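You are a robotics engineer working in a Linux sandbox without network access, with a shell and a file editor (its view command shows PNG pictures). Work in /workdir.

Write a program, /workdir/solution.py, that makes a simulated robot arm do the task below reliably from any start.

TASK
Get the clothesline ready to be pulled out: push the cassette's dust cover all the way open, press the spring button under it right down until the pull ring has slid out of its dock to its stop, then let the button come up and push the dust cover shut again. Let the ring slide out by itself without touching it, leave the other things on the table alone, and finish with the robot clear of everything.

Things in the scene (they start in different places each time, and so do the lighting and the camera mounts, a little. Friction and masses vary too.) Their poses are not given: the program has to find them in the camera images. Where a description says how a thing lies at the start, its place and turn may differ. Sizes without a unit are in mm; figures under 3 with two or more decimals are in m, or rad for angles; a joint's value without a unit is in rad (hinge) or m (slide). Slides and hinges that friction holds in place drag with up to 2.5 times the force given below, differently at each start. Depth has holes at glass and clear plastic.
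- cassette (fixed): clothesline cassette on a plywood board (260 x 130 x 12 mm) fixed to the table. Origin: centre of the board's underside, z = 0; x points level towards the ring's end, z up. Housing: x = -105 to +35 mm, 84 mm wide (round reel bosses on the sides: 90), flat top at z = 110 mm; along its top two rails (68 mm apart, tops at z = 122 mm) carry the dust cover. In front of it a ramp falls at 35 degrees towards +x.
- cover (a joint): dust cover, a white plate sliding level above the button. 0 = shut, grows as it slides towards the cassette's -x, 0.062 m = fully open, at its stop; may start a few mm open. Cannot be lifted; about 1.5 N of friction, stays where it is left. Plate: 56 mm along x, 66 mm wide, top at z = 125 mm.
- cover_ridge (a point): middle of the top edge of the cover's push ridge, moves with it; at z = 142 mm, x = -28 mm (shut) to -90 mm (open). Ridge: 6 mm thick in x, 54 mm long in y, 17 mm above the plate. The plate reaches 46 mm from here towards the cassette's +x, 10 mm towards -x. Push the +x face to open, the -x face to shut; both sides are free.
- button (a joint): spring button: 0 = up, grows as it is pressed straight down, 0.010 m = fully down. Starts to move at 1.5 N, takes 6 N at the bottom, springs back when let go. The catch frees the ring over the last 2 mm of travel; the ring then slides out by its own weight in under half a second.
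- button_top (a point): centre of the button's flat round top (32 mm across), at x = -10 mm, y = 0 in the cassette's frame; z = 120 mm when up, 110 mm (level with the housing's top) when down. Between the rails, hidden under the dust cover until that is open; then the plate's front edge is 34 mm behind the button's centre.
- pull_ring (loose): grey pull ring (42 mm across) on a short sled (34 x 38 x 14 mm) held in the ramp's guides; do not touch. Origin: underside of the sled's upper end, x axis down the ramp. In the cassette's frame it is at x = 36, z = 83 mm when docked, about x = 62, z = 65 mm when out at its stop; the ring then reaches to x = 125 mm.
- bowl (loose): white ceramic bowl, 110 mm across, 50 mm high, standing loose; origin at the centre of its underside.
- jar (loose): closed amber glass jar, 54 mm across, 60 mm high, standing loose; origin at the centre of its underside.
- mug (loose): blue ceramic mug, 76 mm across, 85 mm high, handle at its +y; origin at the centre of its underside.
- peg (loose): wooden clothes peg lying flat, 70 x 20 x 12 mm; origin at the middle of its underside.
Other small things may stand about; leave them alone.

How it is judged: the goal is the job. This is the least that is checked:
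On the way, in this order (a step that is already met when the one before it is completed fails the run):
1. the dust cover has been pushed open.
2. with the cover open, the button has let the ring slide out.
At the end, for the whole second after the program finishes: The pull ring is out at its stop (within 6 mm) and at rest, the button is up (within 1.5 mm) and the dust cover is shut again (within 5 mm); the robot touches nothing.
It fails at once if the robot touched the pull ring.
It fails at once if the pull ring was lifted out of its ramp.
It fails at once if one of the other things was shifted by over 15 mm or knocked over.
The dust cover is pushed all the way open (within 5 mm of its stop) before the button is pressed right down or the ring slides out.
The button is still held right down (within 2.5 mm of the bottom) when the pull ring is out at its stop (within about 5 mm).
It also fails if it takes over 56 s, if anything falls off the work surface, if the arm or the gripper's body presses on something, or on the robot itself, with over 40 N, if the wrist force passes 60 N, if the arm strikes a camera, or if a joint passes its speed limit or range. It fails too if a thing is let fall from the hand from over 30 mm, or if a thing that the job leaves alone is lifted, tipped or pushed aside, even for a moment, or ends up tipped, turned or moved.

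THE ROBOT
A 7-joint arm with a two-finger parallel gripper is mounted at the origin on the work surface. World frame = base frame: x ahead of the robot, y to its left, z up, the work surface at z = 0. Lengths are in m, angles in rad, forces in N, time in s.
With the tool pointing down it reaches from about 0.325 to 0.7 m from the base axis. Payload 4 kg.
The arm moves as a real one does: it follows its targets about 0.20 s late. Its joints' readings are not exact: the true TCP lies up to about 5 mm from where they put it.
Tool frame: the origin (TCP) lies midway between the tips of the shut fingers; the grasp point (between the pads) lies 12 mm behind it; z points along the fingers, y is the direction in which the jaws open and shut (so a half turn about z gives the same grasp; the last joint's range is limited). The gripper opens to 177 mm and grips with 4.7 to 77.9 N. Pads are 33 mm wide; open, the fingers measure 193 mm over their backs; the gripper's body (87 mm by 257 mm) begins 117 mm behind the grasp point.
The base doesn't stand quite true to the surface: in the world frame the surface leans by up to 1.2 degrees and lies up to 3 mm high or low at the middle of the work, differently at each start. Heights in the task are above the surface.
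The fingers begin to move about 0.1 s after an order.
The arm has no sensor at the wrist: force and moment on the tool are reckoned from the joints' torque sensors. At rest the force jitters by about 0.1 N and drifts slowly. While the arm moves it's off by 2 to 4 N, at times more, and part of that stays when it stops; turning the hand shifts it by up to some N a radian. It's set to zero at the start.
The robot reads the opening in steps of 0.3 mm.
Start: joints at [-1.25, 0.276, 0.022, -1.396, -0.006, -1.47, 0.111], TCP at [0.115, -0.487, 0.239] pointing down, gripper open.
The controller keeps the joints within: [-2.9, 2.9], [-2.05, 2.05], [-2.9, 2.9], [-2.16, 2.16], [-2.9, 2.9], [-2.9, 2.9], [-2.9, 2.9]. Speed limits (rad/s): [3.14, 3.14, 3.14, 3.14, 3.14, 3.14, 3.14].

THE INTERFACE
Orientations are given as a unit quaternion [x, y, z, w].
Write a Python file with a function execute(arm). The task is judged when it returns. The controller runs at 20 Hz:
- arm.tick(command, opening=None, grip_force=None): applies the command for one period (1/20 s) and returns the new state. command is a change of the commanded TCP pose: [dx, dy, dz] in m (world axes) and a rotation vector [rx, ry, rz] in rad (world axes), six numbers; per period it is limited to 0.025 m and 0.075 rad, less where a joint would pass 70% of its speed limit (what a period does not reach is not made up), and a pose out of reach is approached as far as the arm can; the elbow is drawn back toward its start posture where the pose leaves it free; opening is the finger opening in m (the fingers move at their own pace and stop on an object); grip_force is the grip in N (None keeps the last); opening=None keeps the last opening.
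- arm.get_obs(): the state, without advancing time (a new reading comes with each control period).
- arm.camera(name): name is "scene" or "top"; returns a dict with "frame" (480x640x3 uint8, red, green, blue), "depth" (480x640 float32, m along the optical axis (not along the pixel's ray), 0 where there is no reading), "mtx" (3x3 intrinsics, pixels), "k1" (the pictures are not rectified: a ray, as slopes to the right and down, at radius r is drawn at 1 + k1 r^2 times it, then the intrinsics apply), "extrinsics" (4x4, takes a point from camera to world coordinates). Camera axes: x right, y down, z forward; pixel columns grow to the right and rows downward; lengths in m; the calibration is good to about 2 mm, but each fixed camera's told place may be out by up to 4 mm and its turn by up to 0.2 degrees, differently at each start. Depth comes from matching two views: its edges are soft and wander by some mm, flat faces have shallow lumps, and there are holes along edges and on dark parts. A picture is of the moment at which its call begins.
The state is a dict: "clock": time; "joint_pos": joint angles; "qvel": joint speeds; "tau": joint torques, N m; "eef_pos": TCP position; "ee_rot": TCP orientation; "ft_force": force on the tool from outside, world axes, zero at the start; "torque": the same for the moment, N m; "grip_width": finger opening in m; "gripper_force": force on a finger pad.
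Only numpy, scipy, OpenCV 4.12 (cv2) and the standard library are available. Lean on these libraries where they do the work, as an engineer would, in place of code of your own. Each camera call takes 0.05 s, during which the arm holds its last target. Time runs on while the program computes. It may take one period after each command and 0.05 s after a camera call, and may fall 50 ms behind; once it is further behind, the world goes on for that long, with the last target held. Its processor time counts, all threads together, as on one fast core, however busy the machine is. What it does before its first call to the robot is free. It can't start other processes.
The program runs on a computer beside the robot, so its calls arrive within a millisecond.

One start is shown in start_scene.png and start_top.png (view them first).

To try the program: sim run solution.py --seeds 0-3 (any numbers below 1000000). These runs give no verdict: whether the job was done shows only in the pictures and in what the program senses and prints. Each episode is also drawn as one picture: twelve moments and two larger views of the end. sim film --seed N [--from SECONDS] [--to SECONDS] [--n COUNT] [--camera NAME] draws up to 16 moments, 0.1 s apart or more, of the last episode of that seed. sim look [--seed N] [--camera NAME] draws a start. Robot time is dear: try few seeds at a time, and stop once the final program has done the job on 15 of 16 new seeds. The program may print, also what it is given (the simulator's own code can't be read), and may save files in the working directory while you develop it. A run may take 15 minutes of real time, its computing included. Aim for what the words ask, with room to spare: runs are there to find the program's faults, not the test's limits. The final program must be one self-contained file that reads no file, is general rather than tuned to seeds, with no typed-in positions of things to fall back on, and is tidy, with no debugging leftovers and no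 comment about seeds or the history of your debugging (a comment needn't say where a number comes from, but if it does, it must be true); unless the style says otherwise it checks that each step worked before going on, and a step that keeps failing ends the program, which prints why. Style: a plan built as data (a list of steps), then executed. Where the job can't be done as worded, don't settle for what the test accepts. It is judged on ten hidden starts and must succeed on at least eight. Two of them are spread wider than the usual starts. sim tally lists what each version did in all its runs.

View /workdir/start_scene.png

View /workdir/start_top.png

```bash
cd /workdir; ls -la; sim --help; sim run --help; sim look --help; sim film --help; nproc; python3 -c "import matplotlib; print(matplotlib.__version__)"
```

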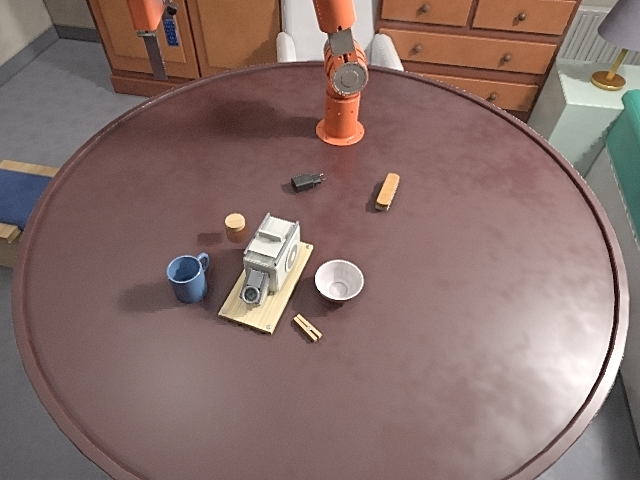

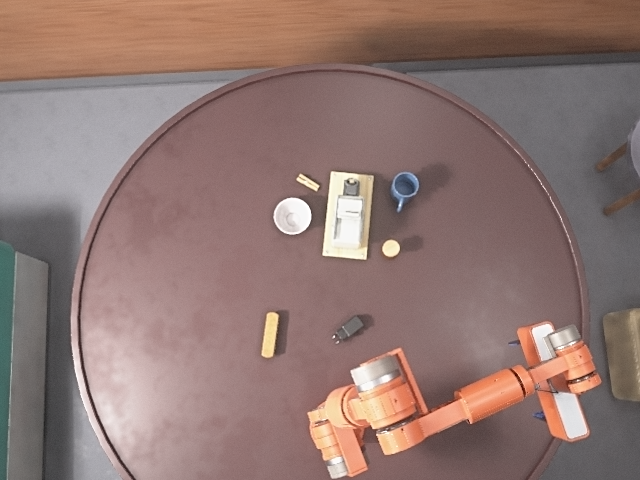

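```text
total 824
drwxr-xr-x  3 agent agent   4096 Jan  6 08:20 .
drwxr-xr-x 23 root  root    4096 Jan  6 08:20 ..
drwxr-xr-x  2 agent agent   4096 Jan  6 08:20 pics
-rw-r--r--  1 agent agent 436628 Jan  1  1970 start_scene.png
-rw-r--r--  1 agent agent 390893 Jan  1  1970 start_top.png
usage: sim [-h] {run,look,film,tally} ...

positional arguments:
  {run,look,film,tally}

options:
  -h, --help            show this help message and exit
usage: sim run [-h] [--seeds SEEDS] [--film] program

positional arguments:
  program

options:
  -h, --help     show this help message and exit
  --seeds SEEDS
  --film
usage: sim look [-h] [--seed SEED] [--camera CAMERA]

options:
  -h, --help       show this help message and exit
  --seed SEED
  --camera CAMERA
usage: sim film [-h] [--seed SEED] [--from START] [--to STOP] [--n N]
                [--camera CAMERA]

options:
  -h, --help       show this help message and exit
  --seed SEED
  --from START
  --to STOP
  --n N
  --camera CAMERA
4
Traceback (most recent call last):
  File "<string>", line 1, in <module>
    import matplotlib; print(matplotlib.__version__)
    ^^^^^^^^^^^^^^^^^
ModuleNotFoundError: No module named 'matplotlib'
```

```bash
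cd /workdir; mkdir -p data; cat > cap.py <<'E'
import numpy as np, pickle, time, os, glob
def execute(arm):
    o=arm.get_obs(); print(o)
    d={'obs':o}
    for n in ('top','scene'):
        d[n]=[arm.camera(n) for _ in range(4)]
        print(n,d[n][0]['mtx'],d[n][0]['k1'],d[n][0]['extrinsics'])
    k=len(glob.glob('/workdir/data/c*.pkl'))
    pickle.dump(d,open('/workdir/data/c%02d_%d.pkl'%(k,os.getpid()),'wb'))
E
sim run cap.py --seeds 0; ls data pics
```

```text
seed 0: ran (1.7 s)
  peaks (forces smoothed over 0.04 s; joint_speed as a share of its limit): {'wrist_N': 0.12, 'joint_speed': 0.0}
  printed:
    {'clock': 0.0, 'joint_pos': array([-1.24824122,  0.27572684,  0.02607441, -1.40012515, -0.00403156,
           -1.47191129,  0.11130559]), 'qvel': array([ 3.60687123e-04, -4.50984672e-04,  4.81027184e-05,  6.23817957e-04,
           -2.93385429e-04,  1.21619237e-03,  3.32945328e-04]), 'tau': array([-4.27649954e-02, -2.81825625e+01, -9.37192252e-01,  1.17246017e+01,
           -1.00468992e+00,  5.40847064e-02,  7.98014582e-03]), 'eef_pos': array([ 0.11732415, -0.48358273,  0.23682482]), 'ee_rot': array([ 0.78566877, -0.61863799, -0.00176763, -0.00291549]), 'ft_force': array([0., 0., 0.]), 'torque': array([-0.00238163, -0.00154053, -0.00358236]), 'gripper_force': 0.0, 'grip_width': 0.17731999999999998}
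    top [[652.53505977   0.         327.15462154]
     [  0.         652.53505977 233.05412216]
     [  0.           0.           1.        ]] -0.02534402762245616 [[-0.01732185 -0.97886707  0.20376263  0.16687987]
     [-0.99976364  0.01963476  0.0093347  -0.01943268]
     [-0.01313826 -0.20355277 -0.97897582  1.92869753]
     [ 0.          0.          0.          1.        ]]
    scene [[451.45317007   0.         308.59420024]
     [  0.         451.45317007 233.34357939]
     [  0.           0.           1.        ]] 0.0204048842451273 [[-0.20280599  0.75516453 -0.62337489  1.19295081]
     [ 0.97908315  0.16698166 -0.11624674  0.13622106]
     [ 0.01630676 -0.63391139 -0.77323375  0.91965568]
     [ 0.          0.          0.          1.        ]]
1 run
data:
c00_880.pkl

pics:
```

```bash
cd /workdir; sim run cap.py --seeds 1-11 | grep -c ran; ls data pics; cat > viz.py <<'E'
import numpy as np, cv2, pickle, glob, sys
def cloud(c, depth=None):
    d=c['depth'] if depth is None else depth
    v,u=np.mgrid[:480,:640]
    K=c['mtx']; x=(u-K[0,2])/K[0,0]; y=(v-K[1,2])/K[1,1]
    xu,yu=x.copy(),y.copy()
    for _ in range(5):
        s=1+c['k1']*(xu**2+yu**2); xu,yu=x/s,y/s
    P=np.stack([xu*d,yu*d,d],-1)
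    T=c['extrinsics']; return P@T[:3,:3].T+T[:3,3], d>0
if __name__=='__main__':
  fs=sorted(glob.glob('data/c*.pkl'))
  for n in ('top','scene'):
    ims=[pickle.load(open(f,'rb'))[n][0]['frame'][:,:,::-1] for f in fs]
    ims=[i[60:400,140:540] if n=='top' else i[100:440,120:520] for i in ims]
    cv2.imwrite('all_%s.png'%n,np.vstack([np.hstack(ims[i:i+4]) for i in range(0,12,4)]))
E
python3 viz.py
```

View /workdir/all_top.png

View /workdir/all_scene.png

```text
11
data:
c00_880.pkl
c01_1230.pkl
c02_1229.pkl
c03_1225.pkl
c04_1228.pkl
c05_2523.pkl
c06_2529.pkl
c07_2526.pkl
c08_2532.pkl
c09_3820.pkl
c10_3826.pkl
c11_3823.pkl

pics:
```

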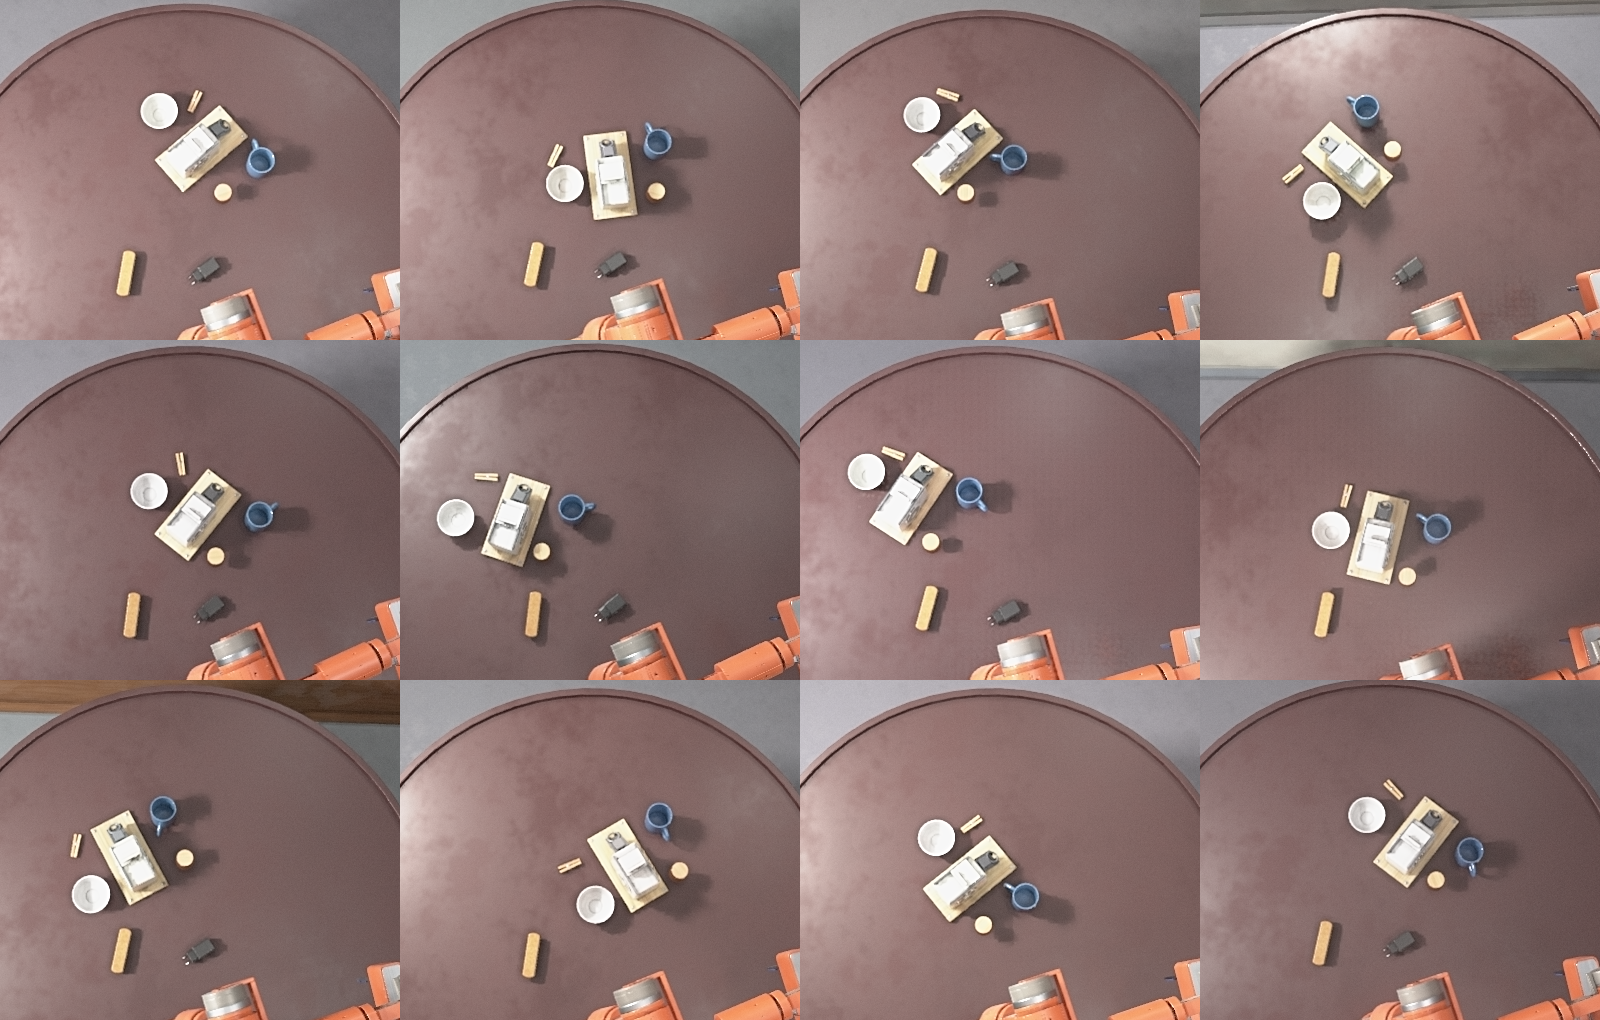

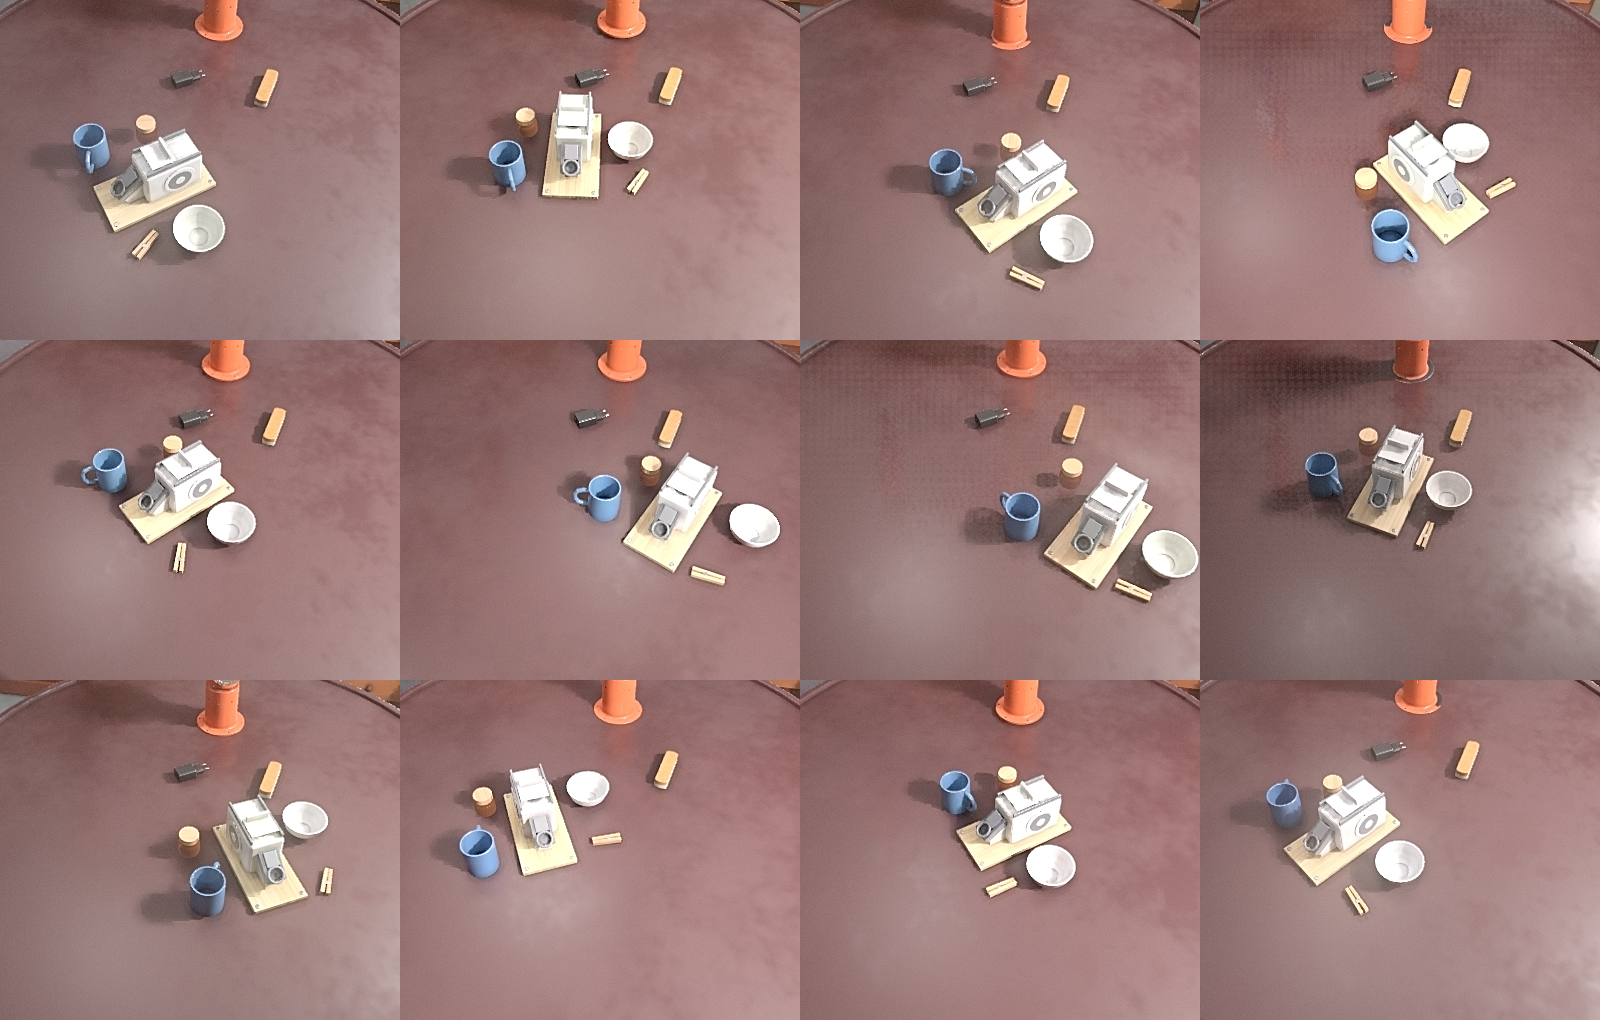

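```bash
cd /workdir; cat > v2.py <<'E'
from viz import *
fs=sorted(glob.glob('data/c*.pkl'))
rows=[]
for f in (fs[0],fs[1],fs[7]):
    d=pickle.load(open(f,'rb')); row=[]
    for n in ('top','scene'):
        P,ok=cloud(d[n][0])
        D=np.array([c['depth'] for c in d[n]]); al=(D>0).all(0)
        m=ok&(P[...,2]>.1)&(P[...,2]<.16)&(P[...,0]>.3)&(P[...,0]<.8)&(abs(P[...,1])<.35)
        v,u=np.nonzero(m); v=int(np.median(v))+(10 if n=='scene' else 0);u=int(np.median(u))
        s=np.s_[v-65:v+65,u-65:u+65]
        print(n,'temporal sd',np.median(D.std(0)[s][al[s]]))
        h=cv2.applyColorMap(np.clip((P[...,2]+.01)/.16*255,0,255).astype(np.uint8),cv2.COLORMAP_TURBO);h[~ok]=0
        row+= [cv2.resize(d[n][0]['frame'][s][:,:,::-1],None,fx=3.6,fy=3.6,interpolation=cv2.INTER_CUBIC),cv2.resize(h[s],None,fx=3.6,fy=3.6,interpolation=0)]
    rows.append(np.hstack(row))
cv2.imwrite('z.png',np.vstack(rows))
E
python3 v2.py
```

View /workdir/z.png

```text
top temporal sd 0.0045850836
scene temporal sd 0.0018488558
top temporal sd 0.0046796026
scene temporal sd 0.0021441823
top temporal sd 0.0046393676
scene temporal sd 0.0021760159
```

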